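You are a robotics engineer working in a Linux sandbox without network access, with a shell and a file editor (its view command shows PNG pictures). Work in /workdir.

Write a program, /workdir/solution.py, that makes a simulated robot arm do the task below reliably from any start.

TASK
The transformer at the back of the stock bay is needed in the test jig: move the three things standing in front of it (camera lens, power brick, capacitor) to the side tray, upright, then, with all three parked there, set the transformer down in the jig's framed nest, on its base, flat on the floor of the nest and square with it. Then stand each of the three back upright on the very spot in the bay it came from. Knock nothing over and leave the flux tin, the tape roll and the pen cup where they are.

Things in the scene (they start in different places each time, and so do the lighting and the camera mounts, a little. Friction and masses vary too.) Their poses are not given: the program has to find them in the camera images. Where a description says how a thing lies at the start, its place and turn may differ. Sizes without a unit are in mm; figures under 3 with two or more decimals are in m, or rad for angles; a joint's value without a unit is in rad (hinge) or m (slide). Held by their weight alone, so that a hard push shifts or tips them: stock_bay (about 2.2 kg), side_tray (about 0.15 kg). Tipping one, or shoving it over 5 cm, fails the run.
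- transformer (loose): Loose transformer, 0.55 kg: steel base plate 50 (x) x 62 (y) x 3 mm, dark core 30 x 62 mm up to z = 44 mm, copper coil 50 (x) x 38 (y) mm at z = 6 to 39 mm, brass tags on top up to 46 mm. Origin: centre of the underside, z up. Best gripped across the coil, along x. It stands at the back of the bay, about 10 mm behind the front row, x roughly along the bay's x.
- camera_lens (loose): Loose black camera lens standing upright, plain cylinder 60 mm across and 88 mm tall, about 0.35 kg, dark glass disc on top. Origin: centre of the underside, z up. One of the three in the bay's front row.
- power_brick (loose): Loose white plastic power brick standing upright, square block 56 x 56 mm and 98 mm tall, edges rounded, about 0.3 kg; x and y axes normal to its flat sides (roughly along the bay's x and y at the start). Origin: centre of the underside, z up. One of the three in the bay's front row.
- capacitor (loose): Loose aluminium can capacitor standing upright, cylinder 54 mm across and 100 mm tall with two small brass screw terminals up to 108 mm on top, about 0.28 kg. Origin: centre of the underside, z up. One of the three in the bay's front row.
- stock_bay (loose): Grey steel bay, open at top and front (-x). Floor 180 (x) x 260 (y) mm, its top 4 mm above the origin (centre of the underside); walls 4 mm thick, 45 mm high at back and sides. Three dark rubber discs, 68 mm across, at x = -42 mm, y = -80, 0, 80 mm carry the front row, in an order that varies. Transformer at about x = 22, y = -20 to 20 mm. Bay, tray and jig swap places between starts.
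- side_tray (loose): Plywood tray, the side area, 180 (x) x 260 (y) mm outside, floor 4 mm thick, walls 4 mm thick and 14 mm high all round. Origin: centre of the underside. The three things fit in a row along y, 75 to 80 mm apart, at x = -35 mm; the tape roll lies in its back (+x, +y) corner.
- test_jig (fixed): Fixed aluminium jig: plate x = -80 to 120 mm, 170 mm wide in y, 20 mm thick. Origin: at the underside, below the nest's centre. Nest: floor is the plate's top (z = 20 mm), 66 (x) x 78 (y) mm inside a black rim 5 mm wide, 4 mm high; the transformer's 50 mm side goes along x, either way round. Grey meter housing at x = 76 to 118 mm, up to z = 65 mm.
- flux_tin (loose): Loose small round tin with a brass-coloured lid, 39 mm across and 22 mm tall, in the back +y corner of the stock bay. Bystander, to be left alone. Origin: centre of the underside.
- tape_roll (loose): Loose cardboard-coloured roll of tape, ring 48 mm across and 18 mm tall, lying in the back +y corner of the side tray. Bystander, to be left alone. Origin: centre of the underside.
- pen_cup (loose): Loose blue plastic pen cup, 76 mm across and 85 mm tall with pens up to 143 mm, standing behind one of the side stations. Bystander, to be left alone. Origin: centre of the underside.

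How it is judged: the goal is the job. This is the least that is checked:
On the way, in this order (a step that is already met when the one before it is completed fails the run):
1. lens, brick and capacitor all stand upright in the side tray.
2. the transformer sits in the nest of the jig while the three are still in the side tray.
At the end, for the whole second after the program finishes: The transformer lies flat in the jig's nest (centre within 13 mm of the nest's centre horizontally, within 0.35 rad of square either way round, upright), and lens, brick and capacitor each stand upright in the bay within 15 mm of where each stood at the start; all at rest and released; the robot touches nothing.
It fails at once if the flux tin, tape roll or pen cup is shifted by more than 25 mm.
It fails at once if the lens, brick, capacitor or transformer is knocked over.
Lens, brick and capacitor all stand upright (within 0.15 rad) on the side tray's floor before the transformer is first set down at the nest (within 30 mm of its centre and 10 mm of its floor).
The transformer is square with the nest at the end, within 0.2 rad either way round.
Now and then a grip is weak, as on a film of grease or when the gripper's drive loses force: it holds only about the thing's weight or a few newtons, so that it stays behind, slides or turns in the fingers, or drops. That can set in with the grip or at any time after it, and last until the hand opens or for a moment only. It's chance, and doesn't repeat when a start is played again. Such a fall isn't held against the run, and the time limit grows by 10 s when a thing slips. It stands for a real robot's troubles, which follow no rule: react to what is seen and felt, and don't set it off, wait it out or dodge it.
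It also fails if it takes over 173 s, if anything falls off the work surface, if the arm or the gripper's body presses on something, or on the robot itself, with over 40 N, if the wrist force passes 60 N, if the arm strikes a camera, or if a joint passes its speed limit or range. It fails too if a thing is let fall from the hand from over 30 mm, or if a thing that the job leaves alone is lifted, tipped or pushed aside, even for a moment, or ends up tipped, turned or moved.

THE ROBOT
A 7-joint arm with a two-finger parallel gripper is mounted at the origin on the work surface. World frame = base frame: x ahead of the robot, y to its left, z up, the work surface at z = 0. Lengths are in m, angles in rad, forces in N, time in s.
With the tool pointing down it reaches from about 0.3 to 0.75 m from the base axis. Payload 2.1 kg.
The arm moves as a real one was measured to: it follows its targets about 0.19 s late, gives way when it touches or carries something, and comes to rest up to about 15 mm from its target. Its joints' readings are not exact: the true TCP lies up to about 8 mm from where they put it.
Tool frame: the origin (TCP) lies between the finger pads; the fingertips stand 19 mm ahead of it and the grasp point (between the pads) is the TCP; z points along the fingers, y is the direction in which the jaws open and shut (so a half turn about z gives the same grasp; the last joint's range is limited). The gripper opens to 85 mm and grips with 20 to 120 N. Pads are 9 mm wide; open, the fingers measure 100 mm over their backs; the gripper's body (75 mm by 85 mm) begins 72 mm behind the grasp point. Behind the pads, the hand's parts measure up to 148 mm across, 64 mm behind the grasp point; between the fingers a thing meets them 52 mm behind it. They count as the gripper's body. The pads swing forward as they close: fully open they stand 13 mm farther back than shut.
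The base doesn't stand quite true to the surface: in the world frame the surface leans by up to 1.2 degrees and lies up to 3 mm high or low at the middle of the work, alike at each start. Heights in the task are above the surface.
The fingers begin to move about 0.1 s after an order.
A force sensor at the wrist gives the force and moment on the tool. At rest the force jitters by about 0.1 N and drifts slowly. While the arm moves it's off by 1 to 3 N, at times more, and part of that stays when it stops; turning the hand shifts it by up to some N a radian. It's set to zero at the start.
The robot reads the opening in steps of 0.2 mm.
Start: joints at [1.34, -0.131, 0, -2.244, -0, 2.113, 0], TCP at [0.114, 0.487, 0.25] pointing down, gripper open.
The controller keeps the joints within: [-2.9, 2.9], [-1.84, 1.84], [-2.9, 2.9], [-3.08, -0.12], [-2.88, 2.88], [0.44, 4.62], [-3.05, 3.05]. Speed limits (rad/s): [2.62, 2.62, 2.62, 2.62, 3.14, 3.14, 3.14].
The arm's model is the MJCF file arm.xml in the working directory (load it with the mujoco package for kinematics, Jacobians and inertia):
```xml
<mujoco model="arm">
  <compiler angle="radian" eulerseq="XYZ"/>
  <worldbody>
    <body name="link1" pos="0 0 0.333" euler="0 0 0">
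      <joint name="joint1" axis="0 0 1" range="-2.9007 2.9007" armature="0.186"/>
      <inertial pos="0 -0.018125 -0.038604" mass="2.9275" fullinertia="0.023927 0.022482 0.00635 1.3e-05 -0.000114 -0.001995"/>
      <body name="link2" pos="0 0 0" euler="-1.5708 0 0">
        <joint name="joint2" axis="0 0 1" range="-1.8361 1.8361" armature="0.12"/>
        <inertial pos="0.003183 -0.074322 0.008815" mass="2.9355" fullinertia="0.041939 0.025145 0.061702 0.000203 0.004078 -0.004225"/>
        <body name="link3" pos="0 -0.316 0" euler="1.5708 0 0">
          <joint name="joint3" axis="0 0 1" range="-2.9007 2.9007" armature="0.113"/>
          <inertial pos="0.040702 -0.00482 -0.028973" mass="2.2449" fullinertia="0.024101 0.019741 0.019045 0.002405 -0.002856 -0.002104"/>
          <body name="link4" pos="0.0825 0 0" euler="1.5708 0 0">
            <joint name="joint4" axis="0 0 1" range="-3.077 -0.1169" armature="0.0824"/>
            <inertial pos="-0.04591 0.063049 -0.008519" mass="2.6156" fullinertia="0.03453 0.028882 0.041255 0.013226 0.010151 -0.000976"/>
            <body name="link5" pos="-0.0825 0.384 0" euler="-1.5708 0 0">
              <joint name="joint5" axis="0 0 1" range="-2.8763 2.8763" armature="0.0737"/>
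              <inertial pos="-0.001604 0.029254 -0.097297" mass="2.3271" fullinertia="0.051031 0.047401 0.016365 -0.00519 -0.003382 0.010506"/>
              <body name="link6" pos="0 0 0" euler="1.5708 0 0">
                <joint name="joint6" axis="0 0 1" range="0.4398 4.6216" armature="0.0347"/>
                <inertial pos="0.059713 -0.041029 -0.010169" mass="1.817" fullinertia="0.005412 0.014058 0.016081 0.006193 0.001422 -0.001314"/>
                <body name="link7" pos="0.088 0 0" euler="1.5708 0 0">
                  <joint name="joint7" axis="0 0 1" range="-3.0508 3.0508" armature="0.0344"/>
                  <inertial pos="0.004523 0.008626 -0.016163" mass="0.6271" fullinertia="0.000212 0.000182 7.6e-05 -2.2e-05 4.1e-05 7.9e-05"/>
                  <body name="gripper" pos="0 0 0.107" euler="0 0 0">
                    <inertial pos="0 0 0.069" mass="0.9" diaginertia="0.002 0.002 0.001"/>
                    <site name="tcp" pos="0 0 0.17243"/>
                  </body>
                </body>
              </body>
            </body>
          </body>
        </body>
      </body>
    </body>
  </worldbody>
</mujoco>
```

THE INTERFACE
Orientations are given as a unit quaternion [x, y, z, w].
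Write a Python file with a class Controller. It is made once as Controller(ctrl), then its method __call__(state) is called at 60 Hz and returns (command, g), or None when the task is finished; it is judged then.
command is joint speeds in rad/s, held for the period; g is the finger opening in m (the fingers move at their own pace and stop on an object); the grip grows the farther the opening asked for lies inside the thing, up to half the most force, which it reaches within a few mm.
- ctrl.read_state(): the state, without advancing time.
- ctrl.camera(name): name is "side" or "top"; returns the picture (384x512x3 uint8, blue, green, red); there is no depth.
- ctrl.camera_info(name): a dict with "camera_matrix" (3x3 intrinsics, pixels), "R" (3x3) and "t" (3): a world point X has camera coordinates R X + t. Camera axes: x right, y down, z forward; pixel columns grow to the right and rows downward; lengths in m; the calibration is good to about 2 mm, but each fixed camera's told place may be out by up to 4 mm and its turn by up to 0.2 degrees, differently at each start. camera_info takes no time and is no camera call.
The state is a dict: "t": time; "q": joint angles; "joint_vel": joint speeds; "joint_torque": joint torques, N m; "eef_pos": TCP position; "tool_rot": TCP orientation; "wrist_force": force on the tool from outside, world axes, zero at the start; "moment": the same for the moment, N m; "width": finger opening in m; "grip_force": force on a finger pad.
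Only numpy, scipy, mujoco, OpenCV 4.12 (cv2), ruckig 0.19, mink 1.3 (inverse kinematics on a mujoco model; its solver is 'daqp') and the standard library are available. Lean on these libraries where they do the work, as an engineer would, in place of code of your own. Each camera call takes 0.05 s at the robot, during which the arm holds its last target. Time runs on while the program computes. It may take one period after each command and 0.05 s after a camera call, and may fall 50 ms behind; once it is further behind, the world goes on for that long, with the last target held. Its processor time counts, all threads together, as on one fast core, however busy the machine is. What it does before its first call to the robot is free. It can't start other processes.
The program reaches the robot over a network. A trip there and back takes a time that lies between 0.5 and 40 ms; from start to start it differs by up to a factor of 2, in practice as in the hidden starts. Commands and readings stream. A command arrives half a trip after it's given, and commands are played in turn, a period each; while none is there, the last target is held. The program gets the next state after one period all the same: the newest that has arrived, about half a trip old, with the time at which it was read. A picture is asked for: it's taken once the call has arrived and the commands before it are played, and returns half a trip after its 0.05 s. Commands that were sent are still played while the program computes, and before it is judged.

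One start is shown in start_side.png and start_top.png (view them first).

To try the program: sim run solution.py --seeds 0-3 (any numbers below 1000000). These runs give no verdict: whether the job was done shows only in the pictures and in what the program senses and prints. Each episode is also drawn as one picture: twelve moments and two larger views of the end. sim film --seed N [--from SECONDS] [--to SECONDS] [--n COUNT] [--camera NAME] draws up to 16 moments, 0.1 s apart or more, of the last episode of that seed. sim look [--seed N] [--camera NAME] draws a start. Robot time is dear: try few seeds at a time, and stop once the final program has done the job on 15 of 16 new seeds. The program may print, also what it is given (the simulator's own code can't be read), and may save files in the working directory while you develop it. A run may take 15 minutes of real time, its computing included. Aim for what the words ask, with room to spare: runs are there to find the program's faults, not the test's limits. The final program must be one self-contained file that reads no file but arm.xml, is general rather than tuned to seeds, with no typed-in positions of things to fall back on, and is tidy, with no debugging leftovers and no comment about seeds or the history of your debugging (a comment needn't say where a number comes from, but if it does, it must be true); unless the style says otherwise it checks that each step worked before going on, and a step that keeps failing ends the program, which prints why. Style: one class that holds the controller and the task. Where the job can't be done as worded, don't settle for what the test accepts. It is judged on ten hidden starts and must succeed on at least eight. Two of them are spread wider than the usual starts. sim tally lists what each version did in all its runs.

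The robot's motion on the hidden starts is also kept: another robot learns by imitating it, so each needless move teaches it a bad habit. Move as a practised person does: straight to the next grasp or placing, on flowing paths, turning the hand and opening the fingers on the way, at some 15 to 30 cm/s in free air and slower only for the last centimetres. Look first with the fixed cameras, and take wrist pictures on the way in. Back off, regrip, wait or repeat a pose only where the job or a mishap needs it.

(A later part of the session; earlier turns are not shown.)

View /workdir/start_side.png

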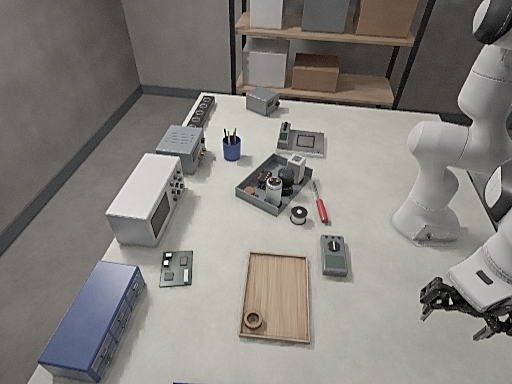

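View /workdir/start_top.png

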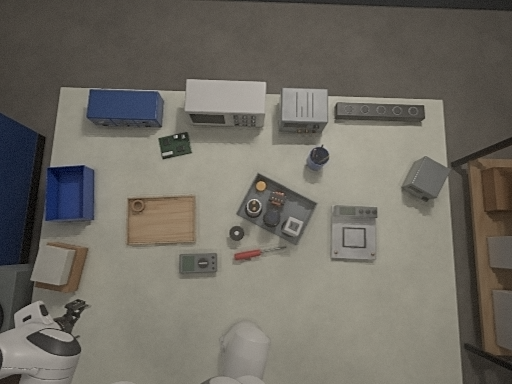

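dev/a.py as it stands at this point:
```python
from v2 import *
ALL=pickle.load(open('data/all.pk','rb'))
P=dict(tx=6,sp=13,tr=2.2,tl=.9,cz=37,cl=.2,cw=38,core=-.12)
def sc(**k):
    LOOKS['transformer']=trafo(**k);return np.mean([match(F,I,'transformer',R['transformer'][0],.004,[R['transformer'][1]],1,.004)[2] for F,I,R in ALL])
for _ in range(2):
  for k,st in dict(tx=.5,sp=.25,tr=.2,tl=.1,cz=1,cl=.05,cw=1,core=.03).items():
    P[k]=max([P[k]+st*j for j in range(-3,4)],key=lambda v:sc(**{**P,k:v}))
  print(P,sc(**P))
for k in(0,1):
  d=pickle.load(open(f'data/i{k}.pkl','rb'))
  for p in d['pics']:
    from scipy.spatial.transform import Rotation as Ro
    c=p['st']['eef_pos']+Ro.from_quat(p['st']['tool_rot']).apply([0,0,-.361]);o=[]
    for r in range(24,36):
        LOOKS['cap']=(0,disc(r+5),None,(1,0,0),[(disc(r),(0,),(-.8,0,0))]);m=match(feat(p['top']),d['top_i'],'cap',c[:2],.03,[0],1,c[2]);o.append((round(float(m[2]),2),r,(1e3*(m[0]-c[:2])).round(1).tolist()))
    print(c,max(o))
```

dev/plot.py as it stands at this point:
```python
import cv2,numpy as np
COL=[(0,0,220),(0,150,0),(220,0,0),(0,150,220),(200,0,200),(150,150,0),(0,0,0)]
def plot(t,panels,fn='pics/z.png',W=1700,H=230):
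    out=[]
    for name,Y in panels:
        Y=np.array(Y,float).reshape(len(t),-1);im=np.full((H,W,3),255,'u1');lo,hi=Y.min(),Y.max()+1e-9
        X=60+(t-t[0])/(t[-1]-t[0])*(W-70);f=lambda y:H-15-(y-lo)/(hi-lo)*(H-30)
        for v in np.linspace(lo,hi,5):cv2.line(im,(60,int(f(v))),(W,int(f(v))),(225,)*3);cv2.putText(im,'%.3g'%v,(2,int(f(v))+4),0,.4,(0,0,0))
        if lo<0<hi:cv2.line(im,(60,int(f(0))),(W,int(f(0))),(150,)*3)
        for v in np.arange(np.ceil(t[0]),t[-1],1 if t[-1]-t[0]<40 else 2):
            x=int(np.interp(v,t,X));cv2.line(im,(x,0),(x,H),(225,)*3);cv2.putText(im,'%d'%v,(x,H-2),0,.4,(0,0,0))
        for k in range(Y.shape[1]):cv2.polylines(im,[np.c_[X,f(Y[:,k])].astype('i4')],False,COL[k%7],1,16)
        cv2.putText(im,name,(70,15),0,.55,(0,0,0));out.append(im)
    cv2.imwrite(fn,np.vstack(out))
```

```bash
cd /workdir; cat > solution.py <<'E'
"""Clear the bay's front row, seat the transformer in the jig, and put the row back.

Things are found by matching drawings of their tops against the pictures, rectified to the
height of each top. A Kalman filter holds their places together with the errors of the cameras,
of the joint readings and of the surface's lie; it learns from every look and every placing.
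The task is written as generators, each yield being one control period.
"""
from collections import deque
from types import SimpleNamespace

import cv2
import mink
import mujoco
import numpy as np
import ruckig
from scipy.spatial.distance import cdist
from scipy.spatial.transform import Rotation

DT = 1 / 60
UP = np.array([0.0, 0.0, 1.0])
TRIES = 5

# width: between the pads; radius: of the footprint; grip: height of the TCP above the underside;
# symmetry: the turn after which the grasp repeats, 0 for a round thing.
THINGS = {
    "lens": dict(width=0.060, radius=0.030, height=0.088, grip=0.061, mass=0.35, symmetry=0),
    "brick": dict(width=0.056, radius=0.036, height=0.098, grip=0.063, mass=0.30, symmetry=np.pi / 2),
    "capacitor": dict(width=0.054, radius=0.027, height=0.108, grip=0.068, mass=0.28, symmetry=0),
    "transformer": dict(width=0.050, radius=0.040, height=0.046, grip=0.024, mass=0.55, symmetry=np.pi),
}
BAY_FLOOR, TRAY_FLOOR, NEST_FLOOR = 0.004, 0.004, 0.020
BAY_ROW = np.array([(-0.042, -0.080), (-0.042, 0.0), (-0.042, 0.080)])
TRAY_ROW = np.array([(-0.035, -0.078), (-0.035, 0.0), (-0.035, 0.078)])
CLUTTER = 0.060  # room left for the small things lying between the stations

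# Drawings, in mm. A shape is (length x, length y, corner radius[, centre x, centre y]).
# A mark is (shape, heights at which it is drawn, colour); a colour is (brightness, redness,
# blueness) as logarithms relative to the unmarked ground. Only the window, less its hole, is
# compared, with the colours weighted by gain; a match that scores under `least` is no match.
COIL = [(11, 35, 4, x, 0) for x in (-20, 20)]
DRAWINGS = {
    "bay": dict(z=25, window=(220, 300, 0), hole=(150, 230, 0), gain=(1, 0, 2), least=0.3,
                marks=[((182, 264, 0), (0, 45), (-0.55, 0, 0))]),
    "tray": dict(z=12, window=(220, 300, 0), gain=(0, 0, 1), least=0.5,
                 marks=[((180, 260, 0), (0, 14), (0, 0, -0.35))]),
    "nest": dict(z=3, window=(106, 118, 0), gain=(1, 0, 0), least=0.55,
                 marks=[((76, 88, 0), (3,), (-0.9, 0, 0)), ((66, 78, 0), (3,), (0, 0, 0))]),
    "lens": dict(z=88, window=(58, 58, 29), gain=(1, 1, 3), least=0.42,
                 marks=[((42, 42, 21), (88,), (0.25, -0.03, 0.18))]),
    "brick": dict(z=98, window=(52, 52, 6), gain=(1, 2, 2), least=0.7,
                  marks=[((28, 28, 0), (98,), (-0.65, 0, 0))]),
    "capacitor": dict(z=100, window=(52, 52, 26), gain=(1, 1, 1), least=0.58,
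                      marks=[((41, 41, 20.5), (100,), (-1.2, 0.05, -0.1)),
                             ((30, 30, 15), (105,), (-0.8, 0.12, -0.25)),
                             ((10, 10, 5), (105,), (-1.1, 0.12, -0.25))]),
    "transformer": dict(z=46, window=(58, 68, 8), gain=(1, 2, 1), least=0.3,
                        marks=[((30, 62, 0), (3, 44), (-0.25, 0, 0))]
                        + [(side, (20, 39), (-0.1, 0.3, -0.3)) for side in COIL]
                        + [(side, (39,), (0.25, 0.4, -0.4)) for side in COIL]
                        + [((30, 62, 0), (44,), (-0.25, 0, 0))]
                        + [((6, 6, 3, 6, y), (46,), (0.8, 0.2, -0.6)) for y in (-18, -6, 6, 18)]),
    "wrist cap": dict(z=0, window=(74, 74, 37), gain=(1, 0, 0), least=0.6,
                      marks=[((64, 64, 32), (0,), (-0.8, 0, 0))]),
}
CAP_BEHIND_TCP = 0.348  # the dark cap on top of the wrist lies on the tool's axis

# The filter's state: each camera's shift and turn, the joints' offsets, the surface's height and
# slopes, and after these two entries for every place at which something has stood.
CAMERA_ERROR = {"top": slice(0, 6), "side": slice(6, 12)}
JOINT_ERROR, SURFACE = slice(12, 19), slice(19, 22)
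PRIOR = np.array(([0.0025] * 3 + [0.002] * 3) * 2 + [0.004] * 7 + [0.002, 0.012, 0.012])
WORK_MIDDLE, WORK_SPAN = np.array([0.53, 0.0]), (0.23, 0.58)

# The arm's response, from a fit to recorded moves: springs and dampers in the joints and at the
# flange, dry friction, a steady load, and the delay of a command in periods.
JOINT_SPRING, FLANGE_SPRING = np.array([40, 30, 50, 25, 35, 25, 10]), np.repeat([400, 16.6], 3)
JOINT_DAMPER, FLANGE_DAMPER = np.array([5.7, 7.4, 5.8, 6, 3, 2.6, 1.2]), np.repeat([36, 2.3], 3)
FRICTION = np.array([0.5, 1.14, 0.66, 0.84, 0.6, 0.6, 0.44])
STEADY_LOAD = np.array([0, -1.04, 0, 0.68, 0, -0.1, 0])
DELAY = 5
MAX_JOINT_SPEED, MAX_ROLL = 2.0, 2.93

SPEED, CREEP, ACCELERATION, JERK, TURN_RATE = 0.29, 0.025, 0.7, 6.0, 1.4
OPEN, SQUEEZE = 0.085, 0.012
EMPTY_CRUISE = 0.160  # height of the TCP at which the open hand clears the tallest thing


class Controller:
    def __init__(self, ctrl):
        cv2.setNumThreads(0)
        self.ctrl = ctrl
        self.model = mujoco.MjModel.from_xml_path("arm.xml")
        self.data = mujoco.MjData(self.model)
        self.tool_task = mink.FrameTask("tcp", "site", position_cost=1.0, orientation_cost=0.5)
        self.elbow_task = mink.PostureTask(self.model, cost=np.array([0, 0, 0.01, 0, 0, 0, 0]))
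        self.elbow_task.set_target(np.zeros(7))
        self.limits = [mink.ConfigurationLimit(self.model, min_distance_from_limits=0.05)]

        self.x, self.cov = np.zeros(len(PRIOR)), np.diag(PRIOR**2)
        self.cameras = {name: ctrl.camera_info(name) for name in CAMERA_ERROR}
        self.pictures = {}
        self.things = [SimpleNamespace(name=name, seen=False, **size) for name, size in THINGS.items()]
        self.bay = self.tray = self.nest = None

        self.state = ctrl.read_state()
        q = np.array(self.state["q"])
        self.aim, self.eased, self.wanted, self.target = q.copy(), q.copy(), q.copy(), q.copy()
        self.wanted_before = deque([q], maxlen=DELAY + 1)
        self.push, self.trim = np.zeros(7), np.zeros(7)
        self.forces = deque([np.zeros(3)] * 45, maxlen=45)
        self.opening, self.held, self.touching = OPEN, None, False
        self.steps = self.task()

    def __call__(self, state):
        self.state = state
        self.forces.append(np.array(state["wrist_force"]))
        try:
            next(self.steps)
        except StopIteration:
            return None
        except RuntimeError as reason:
            print(f"Giving up: {reason}")
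            return None
        return self.servo(), self.opening

    # ------------------------------------------------------------------ the task

    def task(self):
        self.survey()
        *row, transformer = self.things
        homes = {thing.name: thing.place for thing in row}
        # The nearest thing goes to the farthest free place, so that none is carried over another.
        row.sort(key=lambda thing: self.distance(thing.place, self.tray))
        slots = [self.new_place(xy, self.tray.yaw, TRAY_FLOOR) for xy in self.to_world(self.tray, TRAY_ROW)]
        slots.sort(key=lambda slot: -self.distance(slot, self.bay))
        jobs = [*zip(row, slots), (transformer, self.nest), *((t, homes[t.name]) for t in reversed(row))]

        # Each placing is checked in the pictures taken while the fingers close on the next thing.
        tries, step = [0] * len(jobs), 0
        while True:
            if step < len(jobs):
                thing, goal = jobs[step]
                tries[step] += 1
                if tries[step] > TRIES:
                    yield from self.stand_clear(thing)
                    raise RuntimeError(f"the {thing.name} is not in its place after {TRIES} tries")
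                yield from self.grasp(thing, goal)
            if step and not (yield from self.confirm(*jobs[step - 1])):
                yield from self.release()
                step -= 1
            elif step == len(jobs):
                print("Done: the transformer is in the nest and the front row is back.")
                return
            elif (yield from self.carry(thing, goal)):
                step += 1
            else:
                yield from self.release()
                yield from self.find_again(thing)

    def survey(self):
        """Find the three stations and the four things."""
        self.take_pictures()
        stations = []
        for name, floor, cell in (("bay", 0, 8), ("tray", 0, 8), ("nest", NEST_FLOOR, 4)):
            found = self.search(name, WORK_MIDDLE, WORK_SPAN, np.arange(-1.0, 1.01, 0.1), cell, floor)
            if not found.good:
                raise RuntimeError(f"cannot find the {name}")
            stations.append(self.new_place(found.xy, found.yaw, floor))
        self.bay, self.tray, self.nest = stations
        self.measure("nest", self.nest, turns=True)

        span = np.abs(self.turn(self.bay.yaw)) @ (0.085, 0.135)
        for thing in self.things:
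            found = self.search(thing.name, self.xy(self.bay), span, self.all_yaws(thing), 2, BAY_FLOOR)
            thing.place = self.new_place(found.xy, found.yaw, BAY_FLOOR)
        *row, _ = self.things
        for thing in row:
            thing.seen = self.measure(thing.name, thing.place, thing.symmetry)
            if not thing.seen:
                raise RuntimeError(f"cannot find the {thing.name} in the bay")

        # Shadows blur the bay's outline; the row on its discs tells its place better.
        local = sorted((self.to_local(self.bay, self.xy(thing.place)) for thing in row), key=lambda p: p[1])
        self.x[self.bay.index] = self.to_world(self.bay, np.median(local - BAY_ROW, axis=0))
        for thing in row:
            thing.place.yaw = self.freest_yaw(thing, self.bay.yaw)

    def grasp(self, thing, goal):
        """Go to the thing and close the fingers on it."""
        if not thing.seen:
            yield from self.find_again(thing)
        place = thing.place
        yaw = self.hand_yaw(place, goal)
        self.opening = min(OPEN, thing.width + 0.026)
        if not self.x[JOINT_ERROR].any():
            # The hand has not been seen yet: look where it truly is before it goes in.
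            yield from self.travel(self.point(place, thing.height + 0.03), yaw, straight=0.0)
            yield from self.pause(0.2)
            self.look()
            blocked = yield from self.follow([self.point(place, thing.height + 0.015),
                                              self.point(place, thing.grip)], yaw)
        else:
            blocked = yield from self.travel(self.point(place, thing.grip), yaw)
        if blocked:
            print(f"The hand met something on its way to the {thing.name}.")
            return
        yield from self.settle()
        self.opening, self.touching = thing.width - SQUEEZE, True
        yield
        self.look()
        for _ in range(60):
            if self.state["grip_force"] > 25:
                break
            yield
        yield from self.pause(0.05)
        if abs(self.state["width"] - thing.width) < 0.004:
            self.held = thing

    def carry(self, thing, goal):
        """Take the gripped thing to its goal, set it down by feel and let go. True if it got there."""
        if self.held is None:
            print(f"No proper grip on the {thing.name}.")
            return False
        origin, q_gripped = thing.place, np.array(self.state["q"])
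        yaw = self.hand_yaw(goal)
        in_hand = self.in_hand(self.x, q_gripped, origin)
        end = self.point(goal) - self.tool_rotation(yaw) @ in_hand
        self.touching = False
        stopped = yield from self.travel(end, yaw, straight=0.02, feel=0.015)
        self.touching = True
        yield from self.pause(0.12)

        q = np.array(self.state["q"])
        tcp, rotation = self.tool(q)
        landed = stopped and not self.lost_hold()
        thing.place = self.new_place((tcp + rotation @ in_hand)[:2], yaw, goal.floor)
        thing.seen = False
        if not landed:
            print(f"The {thing.name} slipped.")
            return False
        place = thing.place
        self.learn(lambda x: self.in_hand(x, q, place)[1:2], 0.0008)
        self.learn(lambda x: (self.in_hand(x, q, place) - self.in_hand(x, q_gripped, origin))[:1], 0.002)
        self.learn(lambda x: (self.in_hand(x, q, place) - self.in_hand(x, q_gripped, origin))[2:], 0.0012)
        yield from self.release()
        return True

    def release(self):
        """Open the fingers, and look round while they move."""
        self.opening, self.held = min(OPEN, self.state["width"] + 0.026), None
        yield
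        self.look()
        for _ in range(60):
            if self.state["width"] > self.opening - 0.015:
                self.touching = False
                return
            yield
        raise RuntimeError("the fingers do not open")

    def confirm(self, thing, goal):
        """Whether the thing is seen standing where it was to go."""
        if not thing.seen:
            if self.touching:
                yield from self.release()
            yield from self.find_again(thing)
        off = self.to_local(goal, self.xy(thing.place))
        if goal is self.nest:
            extent = np.abs(self.turn(thing.place.yaw - goal.yaw)) @ (0.025, 0.031)
            good = np.all(np.abs(off) + extent < (0.033, 0.039))
        else:
            good = np.linalg.norm(off) < (0.013 if self.inside(self.tray, self.xy(goal)) else 0.007)
        if not good:
            print(f"The {thing.name} stands {np.round(off * 1000)} mm off its place.")
        return good

    def find_again(self, thing):
        """Take the arm out of the way and search for a thing that is not where it was thought to be."""
        yield from self.stand_clear(thing)
        self.look()
        if thing.seen:
            return
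        found = self.search(thing.name, self.xy(thing.place), 0.15, self.all_yaws(thing), 2, BAY_FLOOR)
        thing.place = self.new_place(found.xy, found.yaw, self.floor_at(found.xy))
        thing.seen = self.measure(thing.name, thing.place, thing.symmetry)
        if not thing.seen:
            raise RuntimeError(f"the {thing.name} is nowhere to be seen standing upright")
        thing.place.yaw = self.freest_yaw(thing, 0.0)

    def stand_clear(self, thing):
        """Withdraw by the shortest way that lets the top camera see the thing."""
        start, rotation = self.tool(self.aim)
        yaw = np.arctan2(rotation[1, 1], rotation[0, 1])
        for swing in sorted(np.arange(-0.8, 0.81, 0.1), key=abs):
            end = np.r_[self.turn(swing) @ start[:2], max(start[2], EMPTY_CRUISE + 0.03)]
            q = self.solve(self.aim, end, self.tool_rotation(yaw + swing), rounds=5)
            if self.in_view("top", self.point(thing.place, thing.height), q, margin=0.02):
                break
        yield from self.travel(end, yaw + swing)
        yield from self.pause(0.2)

    # ------------------------------------------------------------------ places

    def new_place(self, xy, yaw, floor):
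        """Add a place to the filter. Its floor is a height above the surface."""
        n = len(self.x)
        self.x, self.cov = np.r_[self.x, xy], np.pad(self.cov, (0, 2))
        self.cov[n:, n:] = np.eye(2) * 0.03**2
        return SimpleNamespace(index=slice(n, n + 2), yaw=yaw, floor=floor)

    def xy(self, place):
        return self.x[place.index].copy()

    def point(self, place, height=0.0, x=None):
        """World position of the point `height` above a place."""
        x = self.x if x is None else x
        return self.above(x[place.index], place.floor + height, x)

    @staticmethod
    def above(xy, height, x):
        level, slope = x[SURFACE][0], x[SURFACE][1:]
        return np.r_[xy - height * slope, level + slope @ (xy - WORK_MIDDLE) + height]

    def distance(self, a, b):
        return np.linalg.norm(self.xy(a) - self.xy(b))

    @staticmethod
    def turn(yaw):
        return np.array([[np.cos(yaw), -np.sin(yaw)], [np.sin(yaw), np.cos(yaw)]])

    def to_world(self, place, local):
        return self.xy(place) + np.asarray(local) @ self.turn(place.yaw).T

    def to_local(self, place, xy):
        return (xy - self.xy(place)) @ self.turn(place.yaw)

    def inside(self, station, xy):
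        half = (0.08, 0.085) if station is self.nest else (0.09, 0.13)
        return np.all(np.abs(self.to_local(station, xy)) < half, axis=-1)

    def floor_at(self, xy):
        floors = ((self.bay, BAY_FLOOR), (self.tray, TRAY_FLOOR), (self.nest, NEST_FLOOR))
        return next((floor for station, floor in floors if self.inside(station, xy)), 0.0)

    def obstacles(self, but):
        """Posts (x, y, radius, height) that stand for the other things, the bay's walls and the meter."""
        corners = [(-0.09, -0.128), (0.088, -0.128), (0.088, 0.128), (-0.09, 0.128)]
        walls = np.vstack([np.linspace(a, b, 20) for a, b in zip(corners, corners[1:])])
        meter = np.linspace((0.097, -0.07), (0.097, 0.07), 8)
        return np.array([(*self.xy(t.place), t.radius, t.place.floor + t.height)
                         for t in self.things if t is not but]
                        + [(*xy, 0.002, 0.049) for xy in self.to_world(self.bay, walls)]
                        + [(*xy, 0.025, 0.075) for xy in self.to_world(self.nest, meter)])

    def freest_yaw(self, thing, preferred):
        """The direction for the jaws, near the preferred one, that leaves the fingers room."""
        if thing.symmetry:
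            yaws = thing.place.yaw + thing.symmetry * np.arange(-6, 7)
        else:
            yaws = preferred + np.arange(-15, 16) * 0.1
        posts = self.obstacles(thing)
        posts = posts[posts[:, 3] > thing.place.floor + thing.grip - 0.01]

        def cost(yaw):
            fingers = self.xy(thing.place) + np.outer([-0.06, -0.04, 0.04, 0.06], self.turn(yaw)[:, 0])
            room = np.min(cdist(fingers, posts[:, :2]) - posts[:, 2], initial=0.035)
            return abs(yaw - preferred) - 200 * room

        return min(yaws, key=cost)

    def hand_yaw(self, place, then=None):
        """Of the equal grasps at a place, the one that takes least turning of the last joint."""
        def rolls(at):
            bearing = np.arctan2(*self.xy(at)[::-1])
            options = {yaw: bearing - yaw - np.pi / 2 for yaw in at.yaw + np.pi * np.arange(-3, 4)}
            return {yaw: roll for yaw, roll in options.items() if abs(roll) < MAX_ROLL}

        here, there = rolls(place), rolls(then or place).values()
        return min(here, key=lambda yaw: abs(here[yaw] - self.aim[6])
                   + 2 * min(abs(here[yaw] - roll) for roll in there))

    # ------------------------------------------------------------------ seeing

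    def learn(self, residual, sigma):
        """Kalman update towards residual(state) = 0. An implausible reading is refused."""
        r = residual(self.x)
        slope = np.array([residual(self.x + step) - r for step in np.eye(len(self.x)) * 1e-6]).T / 1e-6
        weight = np.linalg.inv(slope @ self.cov @ slope.T + np.eye(len(r)) * np.square(sigma))
        if r @ weight @ r > 16:
            return False
        gain = self.cov @ slope.T @ weight
        self.x, self.cov = self.x - gain @ r, self.cov - gain @ slope @ self.cov
        return True

    def camera(self, name, x):
        """Projection matrix and position of a camera."""
        info, error = self.cameras[name], x[CAMERA_ERROR[name]]
        eye = error[:3] - info["R"].T @ info["t"]
        matrix = info["camera_matrix"] @ info["R"] @ cv2.Rodrigues(error[3:])[0]
        return np.column_stack([matrix, -matrix @ eye]), eye

    def pixel(self, name, point, x):
        matrix = self.camera(name, x)[0]
        image = matrix[:, :3] @ point + matrix[:, 3]
        return image[:2] / image[2]

    def take_pictures(self):
        for name in ("side", "top"):
            blue, green, red = cv2.split(np.log(self.ctrl.camera(name).astype(np.float32) + 10))
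            self.pictures[name] = cv2.merge([(blue + green + red) / 3, red - green, blue - (red + green) / 2])

    def look(self):
        """Measure the wrist, and each thing in view that has not been seen since it was last moved."""
        self.take_pictures()
        q = np.array(self.ctrl.read_state()["q"])

        def cap(x):
            tcp, rotation = self.tool(q, x)
            return tcp - CAP_BEHIND_TCP * rotation[:, 2]

        found = self.match("top", "wrist cap", cap(self.x), 0.02, [0.0], 1)
        if found.good:
            self.learn(lambda x: self.pixel("top", cap(x), x) - found.pixel, 0.4)
        for thing in self.things:
            if thing.seen or (thing.name == "transformer" and self.row_hides(thing)):
                continue
            views = [name for name in self.cameras if self.in_view(name, self.point(thing.place, thing.height), q)]
            thing.seen = self.measure(thing.name, thing.place, thing.symmetry, views)

    def row_hides(self, transformer):
        return any(self.distance(thing.place, transformer.place) < 0.1 for thing in self.things[:3])

    def in_view(self, camera, point, q, margin=0.0):
        """Whether the arm, at q, leaves a camera's line of sight to a point free."""
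        tcp, rotation = self.tool(q)
        joints = self.data.xpos[2:]
        arm = np.vstack([np.linspace(a, b, 10) for a, b in zip(joints, joints[1:])])
        hand = tcp + np.array([(0, y, z) for y in (-0.045, 0, 0.045) for z in (0, -0.05, -0.1)]) @ rotation.T
        sight = np.linspace(point, self.camera(camera, self.x)[1], 80)
        return cdist(sight, arm).min() > 0.085 + margin and cdist(sight, hand).min() > 0.045 + margin

    def measure(self, name, place, turns, cameras=("top", "side")):
        """Refine a place from the latest pictures. True if the named thing is seen there."""
        height, seen = DRAWINGS[name]["z"] / 1000, False
        for camera in cameras:
            sweep = np.linspace(-0.2, 0.2, 9) if turns and not seen else np.zeros(1)
            flips = (0, np.pi) if name == "transformer" and not seen else (0,)
            found = max((self.match(camera, name, self.point(place, height), 0.02, place.yaw + flip + sweep, 1)
                         for flip in flips), key=lambda f: f.score)
            sigma = 0.25 if camera == "top" or name == "nest" else (0.35, 0.6)
            if found.good and self.learn(
                    lambda x: self.pixel(camera, self.point(place, height, x), x) - found.pixel, sigma):
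                place.yaw, seen = found.yaw, True
        return seen

    @staticmethod
    def all_yaws(thing):
        """Turns to try in a search; the transformer's tags make its two ends differ."""
        return np.arange(0, 2 * np.pi if thing.name == "transformer" else thing.symmetry + 0.01, 0.15)

    def search(self, name, xy, span, yaws, cell, floor):
        """Find a drawing in the top picture within `span` of xy, first coarsely and then finely."""
        centre = self.above(xy, floor + DRAWINGS[name]["z"] / 1000, self.x)
        rough = self.match("top", name, centre, span, yaws, cell)
        yaws = rough.yaw + np.linspace(-0.15, 0.15, 7) if len(yaws) > 1 else yaws
        return self.match("top", name, np.r_[rough.xy, centre[2]], 0.008, yaws, cell // 2)

    def match(self, camera, name, centre, span, yaws, cell):
        """Best fit of a drawing in the level plane through `centre`, on a grid of `cell` mm."""
        drawing = DRAWINGS[name]
        matrix, eye = self.camera(camera, self.x)
        length, breadth, radius = drawing["window"]
        half = int(np.hypot(length / 2 - radius, breadth / 2 - radius) + radius) // cell + 2
        size = cell / 1000
        reach = np.ceil(np.broadcast_to(span, 2) / size).astype(int)
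        corner = centre[:2] - (reach + half) * size
        plane = np.array([[size, 0, corner[0]], [0, size, corner[1]], [0, 0, centre[2]], [0, 0, 1]])
        patch = cv2.warpPerspective(self.pictures[camera], matrix @ plane, tuple(2 * (reach + half) + 1),
                                    flags=cv2.INTER_CUBIC | cv2.WARP_INVERSE_MAP, borderMode=cv2.BORDER_REPLICATE)
        layers = [gain * (layer - layer.mean()) for gain, layer in zip(drawing["gain"], cv2.split(patch)) if gain]
        parallax = (centre[:2] - eye[:2]) / (eye[2] - centre[2])

        def correlate(image, kernel):
            return cv2.matchTemplate(image, kernel, cv2.TM_CCORR)

        scores = []
        for yaw in yaws:
            colours, weight = self.draw(drawing, yaw, parallax, half, cell)
            common = sum(correlate(layer, colour * weight) for layer, colour in zip(layers, colours))
            variance = correlate(sum(layer**2 for layer in layers), weight)
            variance -= sum(correlate(layer, weight) ** 2 for layer in layers)
            scores.append(2 * common / (variance + sum((colour**2 * weight).sum() for colour in colours)))
        scores = np.array(scores)
        k, j, i = np.unravel_index(scores.argmax(), scores.shape)
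        xy = centre[:2] + (np.array([self.peak(scores[k, j]), self.peak(scores[k, :, i])]) - reach) * size
        return SimpleNamespace(xy=xy, yaw=np.interp(self.peak(scores.max(axis=(1, 2))), range(len(yaws)), yaws),
                               pixel=self.pixel(camera, np.r_[xy, centre[2]], self.x),
                               score=scores.max(), good=scores.max() > drawing["least"])

    def draw(self, drawing, yaw, parallax, half, cell):
        """A drawing as a camera would see it: its colour layers, of zero mean, and their weights."""
        steps = np.arange(-half, half + 1) * cell
        grid_x, grid_y = np.float32(np.tensordot(self.turn(-yaw), np.meshgrid(steps, steps), 1))
        lean_x, lean_y = (self.turn(-yaw) @ parallax).tolist()

        def cover(length, breadth, radius, x=0, y=0, lift=0):
            u = np.abs(grid_x - (x + lift * lean_x)) + (radius - length / 2)
            v = np.abs(grid_y - (y + lift * lean_y)) + (radius - breadth / 2)
            outside = cv2.magnitude(np.maximum(u, 0), np.maximum(v, 0)) + np.minimum(np.maximum(u, v), 0)
            return np.clip(0.5 - (outside - radius) / max(cell, 4), 0, 1)

        weight = cover(*drawing["window"]) - (cover(*drawing["hole"]) if "hole" in drawing else 0)
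        weight /= weight.sum()
        layers = np.zeros((3, *weight.shape), np.float32)
        for shape, heights, colour in drawing["marks"]:
            share = np.max([cover(*shape, lift=z - drawing["z"]) for z in heights], axis=0)
            layers += share * (np.float32(colour)[:, None, None] - layers)
        layers[1:] = [cv2.GaussianBlur(layer, (0, 0), 4 / cell) for layer in layers[1:]]  # hue is less sharp
        return [gain * (layer - (layer * weight).sum()) for gain, layer in zip(drawing["gain"], layers) if gain], weight

    @staticmethod
    def peak(values):
        """Index of the greatest value, interpolated by a parabola."""
        i = int(np.argmax(values))
        if not 0 < i < len(values) - 1:
            return i
        before, at, after = values[i - 1:i + 2]
        return i + 0.5 * (before - after) / min(before - 2 * at + after, -1e-9)

    # ------------------------------------------------------------------ moving

    def tool(self, q, x=None):
        """True position and rotation of the tool for the joint readings q."""
        self.data.qpos[:] = q + (self.x if x is None else x)[JOINT_ERROR]
        mujoco.mj_kinematics(self.model, self.data)
        return self.data.site_xpos[0].copy(), self.data.site_xmat[0].reshape(3, 3).copy()

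    def in_hand(self, x, q, place):
        """A place in the tool's frame."""
        tcp, rotation = self.tool(q, x)
        return (self.point(place, x=x) - tcp) @ rotation

    def tool_rotation(self, yaw):
        """The tool pointing squarely at the surface, its jaws opening along `yaw`."""
        _, slope_x, slope_y = self.x[SURFACE]
        lean = Rotation.from_rotvec([slope_y, -slope_x, 0])
        return (lean * Rotation.from_euler("xz", [np.pi, yaw + np.pi / 2])).as_matrix()

    def solve(self, q, position, rotation, rounds=2):
        """Joint readings, near q, at which the tool truly has the given pose."""
        offsets = self.x[JOINT_ERROR]
        arm = mink.Configuration(self.model, q + offsets)
        self.tool_task.set_target(mink.SE3.from_rotation_and_translation(mink.SO3.from_matrix(rotation), position))
        for _ in range(rounds):
            step = mink.solve_ik(arm, [self.tool_task, self.elbow_task], 1.0, "daqp", 1e-4, limits=self.limits)
            arm.integrate_inplace(step, 1.0)
        return arm.q - offsets

    @staticmethod
    def arch(start, end, cruise, straight):
        """Path up, across at the cruising height and down, with rounded corners."""
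        tops = [np.r_[p[:2], max(p[2], cruise)] for p in (start, end)]
        across = tops[1] - tops[0]
        across *= min(0.5, 0.12 / (np.linalg.norm(across) + 1e-9))
        t = np.linspace(0, 1, 30)[:, None]
        rise, fall = (top - UP * np.clip(top[2] - p[2] - straight, 0, 0.06) * (1 - t) ** 2 + side * across * t**2
                      for p, top, side in zip((start, end), tops, (1, -1)))
        return np.vstack([rise, np.linspace(rise[-1], fall[-1], 40), fall[::-1], end])

    def clears(self, path):
        """Whether the held thing passes everything known on this path."""
        posts = self.obstacles(self.held)
        gaps = cdist(path[:, :2], posts[:, :2]) - posts[:, 2] - self.held.radius
        near = gaps < np.minimum(0.02, np.minimum(gaps[0], gaps[-1]) - 0.005)
        ground = np.array([self.above(xy, 0, self.x)[2] for xy in path[:, :2]])
        low = (path[:, 2] - ground - self.held.grip)[:, None] < posts[:, 3] + 0.018
        return not np.any(near & low)

    def travel(self, end, yaw, straight=0.04, feel=0.0):
        """Move to `end` over whatever stands between. True if something cut the move short."""
        start = self.tool(self.aim)[0]
        lowest = self.held.grip + CLUTTER + 0.02 if self.held else EMPTY_CRUISE
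        for cruise in lowest + np.arange(0, 0.11, 0.01):
            path = self.arch(start, end, cruise, straight)
            if not self.held or self.clears(path):
                break
        return (yield from self.follow(path, yaw, feel))

    def follow(self, points, yaw, feel=0.0):
        """Run through the points, turning to `yaw`, and creep on down by up to `feel` past the last.

        True if a contact or the loss of the held thing cut the move short.
        """
        start, rotation = self.tool(self.aim)
        path = np.vstack([start, points, points[-1] - feel * UP])
        along = np.r_[0, np.cumsum(np.linalg.norm(np.diff(path, axis=0), axis=1) + 1e-9)]
        length = along[-2]
        yaw_now = self.aim[0] + self.aim[2] - self.aim[6] - np.pi / 2
        skew = Rotation.from_matrix(rotation @ self.tool_rotation(yaw_now).T).as_rotvec()
        lead = min(0.05, length / 3)  # the hand does not turn this near to either end
        speed = min(SPEED, TURN_RATE * (length - 2 * lead) / (1.5 * abs(yaw - yaw_now) + 1e-6))
        distances = self.profile(length - 0.006, speed, CREEP) if feel else self.profile(length, speed, 0.0)
        if feel:
            distances = np.r_[distances, np.arange(distances[-1] + CREEP * DT, along[-1], CREEP * DT)]
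        for s in distances:
            u = np.clip((s - lead) / (length - 2 * lead), 0, 1)
            u = u * u * (3 - 2 * u)
            facing = Rotation.from_rotvec((1 - u) * skew).as_matrix() @ self.tool_rotation(yaw_now + u * (yaw - yaw_now))
            self.aim = self.solve(self.aim, np.array([np.interp(s, along, axis) for axis in path.T]), facing)
            yield
            if self.lost_hold() or (s > lead and self.bumped(2.5 if feel and s > length - 0.005 else 7.0)):
                return True
        return False

    @staticmethod
    def profile(length, speed, end_speed):
        """Distance covered after each period of a jerk-limited run from rest."""
        request, run = ruckig.InputParameter(1), ruckig.Trajectory(1)
        request.current_position, request.target_position, request.target_velocity = [0.0], [length], [end_speed]
        request.max_velocity = [max(speed, CREEP)]
        request.max_acceleration, request.max_jerk = [ACCELERATION], [JERK]
        ruckig.Ruckig(1).calculate(request, run)
        return np.array([run.at_time(t)[0][0] for t in DT * np.arange(1, run.duration / DT + 2)])

    def lost_hold(self):
        return self.held is not None and self.state["width"] < self.held.width - 0.006

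    def bumped(self, threshold):
        """Whether the force on the tool has just risen, upwards by `threshold` or strongly sideways."""
        forces = np.array(self.forces)
        change = forces[-3:].mean(axis=0) - np.median(forces[:-10], axis=0)
        return change[2] > threshold or np.linalg.norm(change[:2]) > 12

    @staticmethod
    def pause(seconds):
        for _ in range(round(seconds / DT)):
            yield

    def settle(self):
        for _ in range(40):
            if np.linalg.norm(self.tool(self.aim)[0] - self.tool(self.state["q"])[0]) < 0.002:
                return
            yield

    def servo(self):
        """Joint speeds that make the soft arm follow a smoothed `aim` closely."""
        ease = 0.05
        eased_speed = (self.aim - self.eased) / ease
        self.eased = self.eased + eased_speed * DT
        speed = (self.eased - self.wanted) / ease
        self.wanted = self.wanted + speed * DT
        self.wanted_before.append(self.wanted)

        self.tool(self.wanted)
        mujoco.mj_forward(self.model, self.data)
        jacobian, inertial = np.zeros((6, 7)), np.zeros(7)
        mujoco.mj_jacBody(self.model, self.data, jacobian[:3], jacobian[3:], self.model.nbody - 1)
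        mujoco.mj_mulM(self.model, self.data, inertial, (eased_speed - speed) / (ease - DT))
        spring = np.diag(JOINT_SPRING) + jacobian.T * FLANGE_SPRING @ jacobian
        damper = np.diag(JOINT_DAMPER) + jacobian.T * FLANGE_DAMPER @ jacobian
        weight = 9.81 * self.held.mass if self.held else 0.0
        push = inertial + FRICTION * np.tanh(eased_speed / 0.02) + STEADY_LOAD + jacobian[2] * weight
        self.push += (push - self.push) * DT / ease

        if not self.touching:
            self.trim = np.clip(self.trim + 3.0 * DT * (self.wanted_before[0] - self.state["q"]), -0.05, 0.05)
        target = self.wanted + self.trim + np.linalg.solve(spring, damper @ speed + self.push)
        command = np.clip((target - self.target) / DT, -MAX_JOINT_SPEED, MAX_JOINT_SPEED)
        self.target += command * DT
        return command
E
python - <<'E'
s=open('/workdir/solution.py').read()
s=s.replace("""        in_hand = self.in_hand(self.x, q_gripped, origin)
""","""        in_hand = self.in_hand(self.x, q_gripped, origin) * (1, 0, 1)  # the jaws have centred it
""")
s=s.replace("""        start, rotation = self.tool(self.aim)
        yaw = np.arctan2(rotation[1, 1], rotation[0, 1])
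""","""        start, yaw = self.tool(self.aim)[0], self.present_yaw()
""")
s=s.replace("yaw_now = self.aim[0] + self.aim[2] - self.aim[6] - np.pi / 2","yaw_now = self.present_yaw()")
s=s.replace("""    def solve(self,""",'''    def present_yaw(self):
        """Direction of the jaws, not wrapped, so that a difference of yaws is the turn to make."""
        return self.aim[0] + self.aim[2] - self.aim[6] - np.pi / 2

    def solve(self,''')
open('/workdir/solution.py','w').write(s)
E
cat > dev/tail.py <<'E'


import pickle,time,builtins,hashlib
Base=Controller
class Controller(Base):
    def __init__(s,ctrl):
        s.L=[];s.P=[];s.E=[]
        class W:
            read_state=staticmethod(ctrl.read_state);camera_info=staticmethod(ctrl.camera_info)
            @staticmethod
            def camera(n):
                im=ctrl.camera(n);s.P.append((s.state['t'],n,im,s.state['q']));return im
        super().__init__(W);s.id=str(time.time_ns());builtins.print('ID',s.id)
        globals()['print']=lambda *a:(builtins.print('%.1f'%s.state['t'],*a),s.ev(*a))
    def ev(s,*a): s.E.append('%.2f '%s.state['t']+' '.join(map(str,a)))
    def match(s,cam,name,c,span,yaws,cell):
        f=super().match(cam,name,c,span,yaws,cell);s.ev('  match',cam,name,'%.2f'%f.score,((f.xy-c[:2])*1e3).round(1),'%.2f'%f.yaw);return f
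    def learn(s,r,sig):
        v=r(s.x);ok=super().learn(r,sig)
        if len(v)==1 or not ok:s.ev('  learn',(v*(1e3 if len(v)==1 else 1)).round(2),ok)
        return ok
    def carry(s,t,g):
        s.ev('CARRY',t.name,(1e3*s.in_hand(s.x,s.state['q'],t.place)).round(1),s.state['width'],s.state['grip_force']);return (yield from super().carry(t,g))
    def confirm(s,t,g):
        r=yield from super().confirm(t,g);s.ev('CONFIRM',t.name,(1e3*s.to_local(g,s.xy(t.place))).round(1),'%.3f'%((t.place.yaw-g.yaw+np.pi/2)%np.pi-np.pi/2),r);return r
    def dump(s): pickle.dump(dict(L=s.L,P=s.P,E=s.E,x=s.x,cov=s.cov,cams=s.cameras),open('/workdir/data/r%s.pkl'%s.id,'ab'));s.L=[];s.P=[];s.E=[]
    def __call__(s,st):
        r=super().__call__(st);s.L.append((st,s.wanted_before[0],s.target.copy(),s.opening,s.held.name if s.held else None))
        if r is None or len(s.L)>=10:s.dump()
        return r
E
cat > dev/run.sh <<'E'
cd /workdir; cat solution.py dev/tail.py > dev/logged.py; sim run dev/logged.py --seeds $1 > dev/out.txt
awk '/^seed [0-9]+:/{s=$2+0} /ID /{system("mv data/r"$2".pkl data/run"s".pkl")}' dev/out.txt; grep -v -e 'ID ' -e printed: -e drawn dev/out.txt | sed 's/(forces smoothed.*limit)//'
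E
cat > dev/log.py <<'E'
import pickle,numpy as np,mujoco,sys
from plot import plot
np.set_printoptions(precision=1,suppress=True,linewidth=170)
m=mujoco.MjModel.from_xml_path('arm.xml');D=mujoco.MjData(m)
def fk(q):D.qpos[:]=q;mujoco.mj_kinematics(m,D);return D.site_xpos[0].copy()
def load(k):
    f=open(f'data/run{k}.pkl','rb');d=dict(L=[],P=[],E=[])
    while 1:
        try:e=pickle.load(f)
        except Exception:return d
        for n in e:d[n]=d[n]+e[n] if n in('L','P','E') else e[n]
if __name__=='__main__':
    d=load(sys.argv[1]);a,b=map(float,sys.argv[2:4]) if len(sys.argv)>2 else (0,999)
    print('\n'.join(e for e in d['E'] if a<=float(e.split()[0])<=b));print(d['x'][:22]*1e3)
    L=[l for l in d['L'] if a<=l[0]['t']<=b];g=lambda k:np.array([l[0][k] for l in L]);w=np.array([l[1] for l in L])
    plot(g('t'),[('pos',g('eef_pos')),('z',g('eef_pos')[:,2]),('qerr',1e3*(w-g('q'))),('pos err',1e3*(np.array([fk(x) for x in w])-g('eef_pos'))),('cmd',np.gradient([l[2] for l in L],axis=0)*60),('F',g('wrist_force')),('M',g('moment')),('w',np.c_[g('width'),[l[3] for l in L]]),('gf',g('grip_force'))],H=180)
E
time bash dev/run.sh 0; python dev/log.py 0
```

View /workdir/pics/z.png

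```text
seed 0: ran (60.91 s, 0.7 s of it while the program computed)
  peaks : {'wrist_N': 9.41, 'joint_speed': 0.35}
    59.5 Done: the transformer is in the nest and the front row is back.
1 run
0.00   match top bay 0.53 [ -45.7 -397.4] -0.58
0.00   match top bay 0.51 [-0.2 -3.7] -0.57
0.00   match top tray 0.77 [-22.1 370.7] 0.08
0.00   match top tray 0.77 [0.2 0.9] 0.08
0.00   match top nest 0.79 [ 80.3 -53.8] -0.25
0.00   match top nest 0.93 [0.1 0.1] -0.25
0.00   match top nest 0.93 [0.  0.1] -0.25
0.00   match side nest 0.81 [-6.3  5. ] -0.25
0.00   match top lens 0.77 [-36.3  38.1] 0.00
0.00   match top lens 0.77 [0.1 0.1] 0.00
0.00   match top brick 0.85 [-78.8 -34.2] 1.00
0.00   match top brick 0.86 [ 0.1 -0.3] 1.00
0.00   match top capacitor 0.75 [ 12.4 102.6] 0.00
0.00   match top capacitor 0.76 [ 0. -0.] 0.00
0.00   match top transformer 0.67 [22.5  6.7] 5.69
0.00   match top transformer 0.68 [0.1 0.1] 5.70
0.00   match top lens 0.77 [-0.1  0.1] 0.00
0.00   match side lens 0.49 [ 2.2 -4.6] 0.00
0.00   match top brick 0.86 [-0.1  0.3] 1.00
0.00   match side brick 0.94 [-0.2 -4.8] 1.00
0.00   match top capacitor 0.76 [-0.5 -0.1] 0.00
0.00   match side capacitor 0.67 [-0.4 -0.7] 0.00
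4.33   match top wrist cap 0.75 [ 0.1 -0.6] 0.00
5.22   match top wrist cap 0.77 [-0.6  0.3] 0.00
5.55 CARRY capacitor [-0.6 -2.1 69.3] 0.052271 63.95301564089095
9.83   learn [0.02] True
9.83   learn [0.01] True
9.83   learn [-2.54] True
9.85   match top wrist cap 0.57 [ 3.4 -1. ] 0.00
14.05   match top wrist cap 0.76 [-0.5  0.2] 0.00
14.05   match top capacitor 0.76 [-3.4 -4.7] 0.08
14.05   match side capacitor 0.67 [-1.8 -6. ] 0.08
14.38 CONFIRM capacitor [-3.8 -3.9] 0.000 True
14.38 CARRY lens [ 1.8 -2.2 63.3] 0.057448 64.30832013280451
18.31   learn [0.02] True
18.31   learn [0.03] True
18.31   learn [0.05] True
18.32   match top wrist cap 0.72 [4.7 1.7] 0.00
18.32   match top transformer 0.68 [-0.1 -1. ] 5.73
18.32   match top transformer 0.54 [-0.  -0.7] 8.88
18.32   match side transformer 0.38 [-1.3  3.7] 5.73
22.51   match top wrist cap 0.75 [-0.5 -0.2] 0.00
22.51   match top lens 0.77 [-2.7 -6.5] 0.08
22.51   match side lens 0.78 [0.1 2.7] 0.08
22.83 CONFIRM lens [-1.7 -5.7] 0.000 True
22.83 CARRY brick [-0.5  0.9 65.8] 0.054776 64.46818084488942
26.82   learn [-0.] True
26.82   learn [0.03] True
26.82   learn [-1.54] True
26.83   match top wrist cap 0.80 [1.7 0.9] 0.00
30.57   match top wrist cap 0.76 [ 0.1 -0.2] 0.00
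30.57   match top brick 0.88 [-0.6 -2. ] 0.08
30.57   match side brick 0.86 [ 0.  -2.2] 0.08
30.89 CONFIRM brick [-0.4 -0.2] -0.001 True
30.89 CARRY transformer [-1.  -0.7 27.2] 0.047929 66.21006856723511
33.51   learn [-0.06] True
33.51   learn [0.17] True
33.51   learn [-1.26] True
33.52   match top wrist cap 0.81 [0.5 0.1] 0.00
36.48   match top wrist cap 0.79 [1.3 0.2] 0.00
36.48   match top transformer 0.67 [-1.4  0.3] -0.23
36.48   match top transformer 0.46 [-1.7  0.7] 2.92
36.81 CONFIRM transformer [ 0.7 -1.7] 0.016 True
36.81 CARRY brick [-0.6 -1.4 65.2] 0.054776 64.5594171612538
40.81   learn [-0.] True
40.81   learn [0.02] True
40.81   learn [-1.68] True
40.83   match top wrist cap 0.76 [-0.3 -0.6] 0.00
44.92   match top wrist cap 0.74 [0.7 0.5] 0.00
44.92   match top brick 0.88 [2.2 0.3] -0.57
44.92   match side brick 0.92 [-0.2 -2.3] -0.57
45.26 CONFIRM brick [ 2.1 -0.6] -0.003 True
45.26 CARRY lens [-2.  -0.5 63.1] 0.057782 64.41888841347463
49.21   learn [-0.01] True
49.21   learn [0.03] True
49.21   learn [-1.07] True
49.23   match top wrist cap 0.77 [-0.3 -0.1] 0.00
53.31   match top wrist cap 0.61 [-0.2 -0. ] 0.00
53.31   match top lens 0.76 [0.7 2.3] -0.57
53.31   match side lens 0.43 [0.5 2.4] -0.57
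53.63 CONFIRM lens [0.7 3.8] 0.000 True
53.63 CARRY capacitor [-1.2 -0.1 70.1] 0.052438 64.13452984575997
57.87   learn [0.] True
57.87   learn [0.02] True
57.87   learn [-1.48] True
57.88   match top wrist cap 0.78 [ 0.2 -0.1] 0.00
59.50   match top wrist cap 0.69 [-1.5 -0. ] 0.00
59.50   match top capacitor 0.71 [ 0.8 -0.2] -0.57
59.50   match side capacitor 0.69 [ 0.9 -0.5] -0.57
59.50 CONFIRM capacitor [1.5 0.7] 0.000 True
59.50 Done: the transformer is in the nest and the front row is back.
[ -2.6  -0.7  -3.7   0.2  -0.9  -1.7   0.9   0.3   0.7   0.5   0.7   0.3  -3.2   2.5  -0.3  -4.6   6.5 -13.9  -0.   -3.4  -5.   -8.8]

real	0m59.220s
user	0m0.036s
sys	0m0.000s
```

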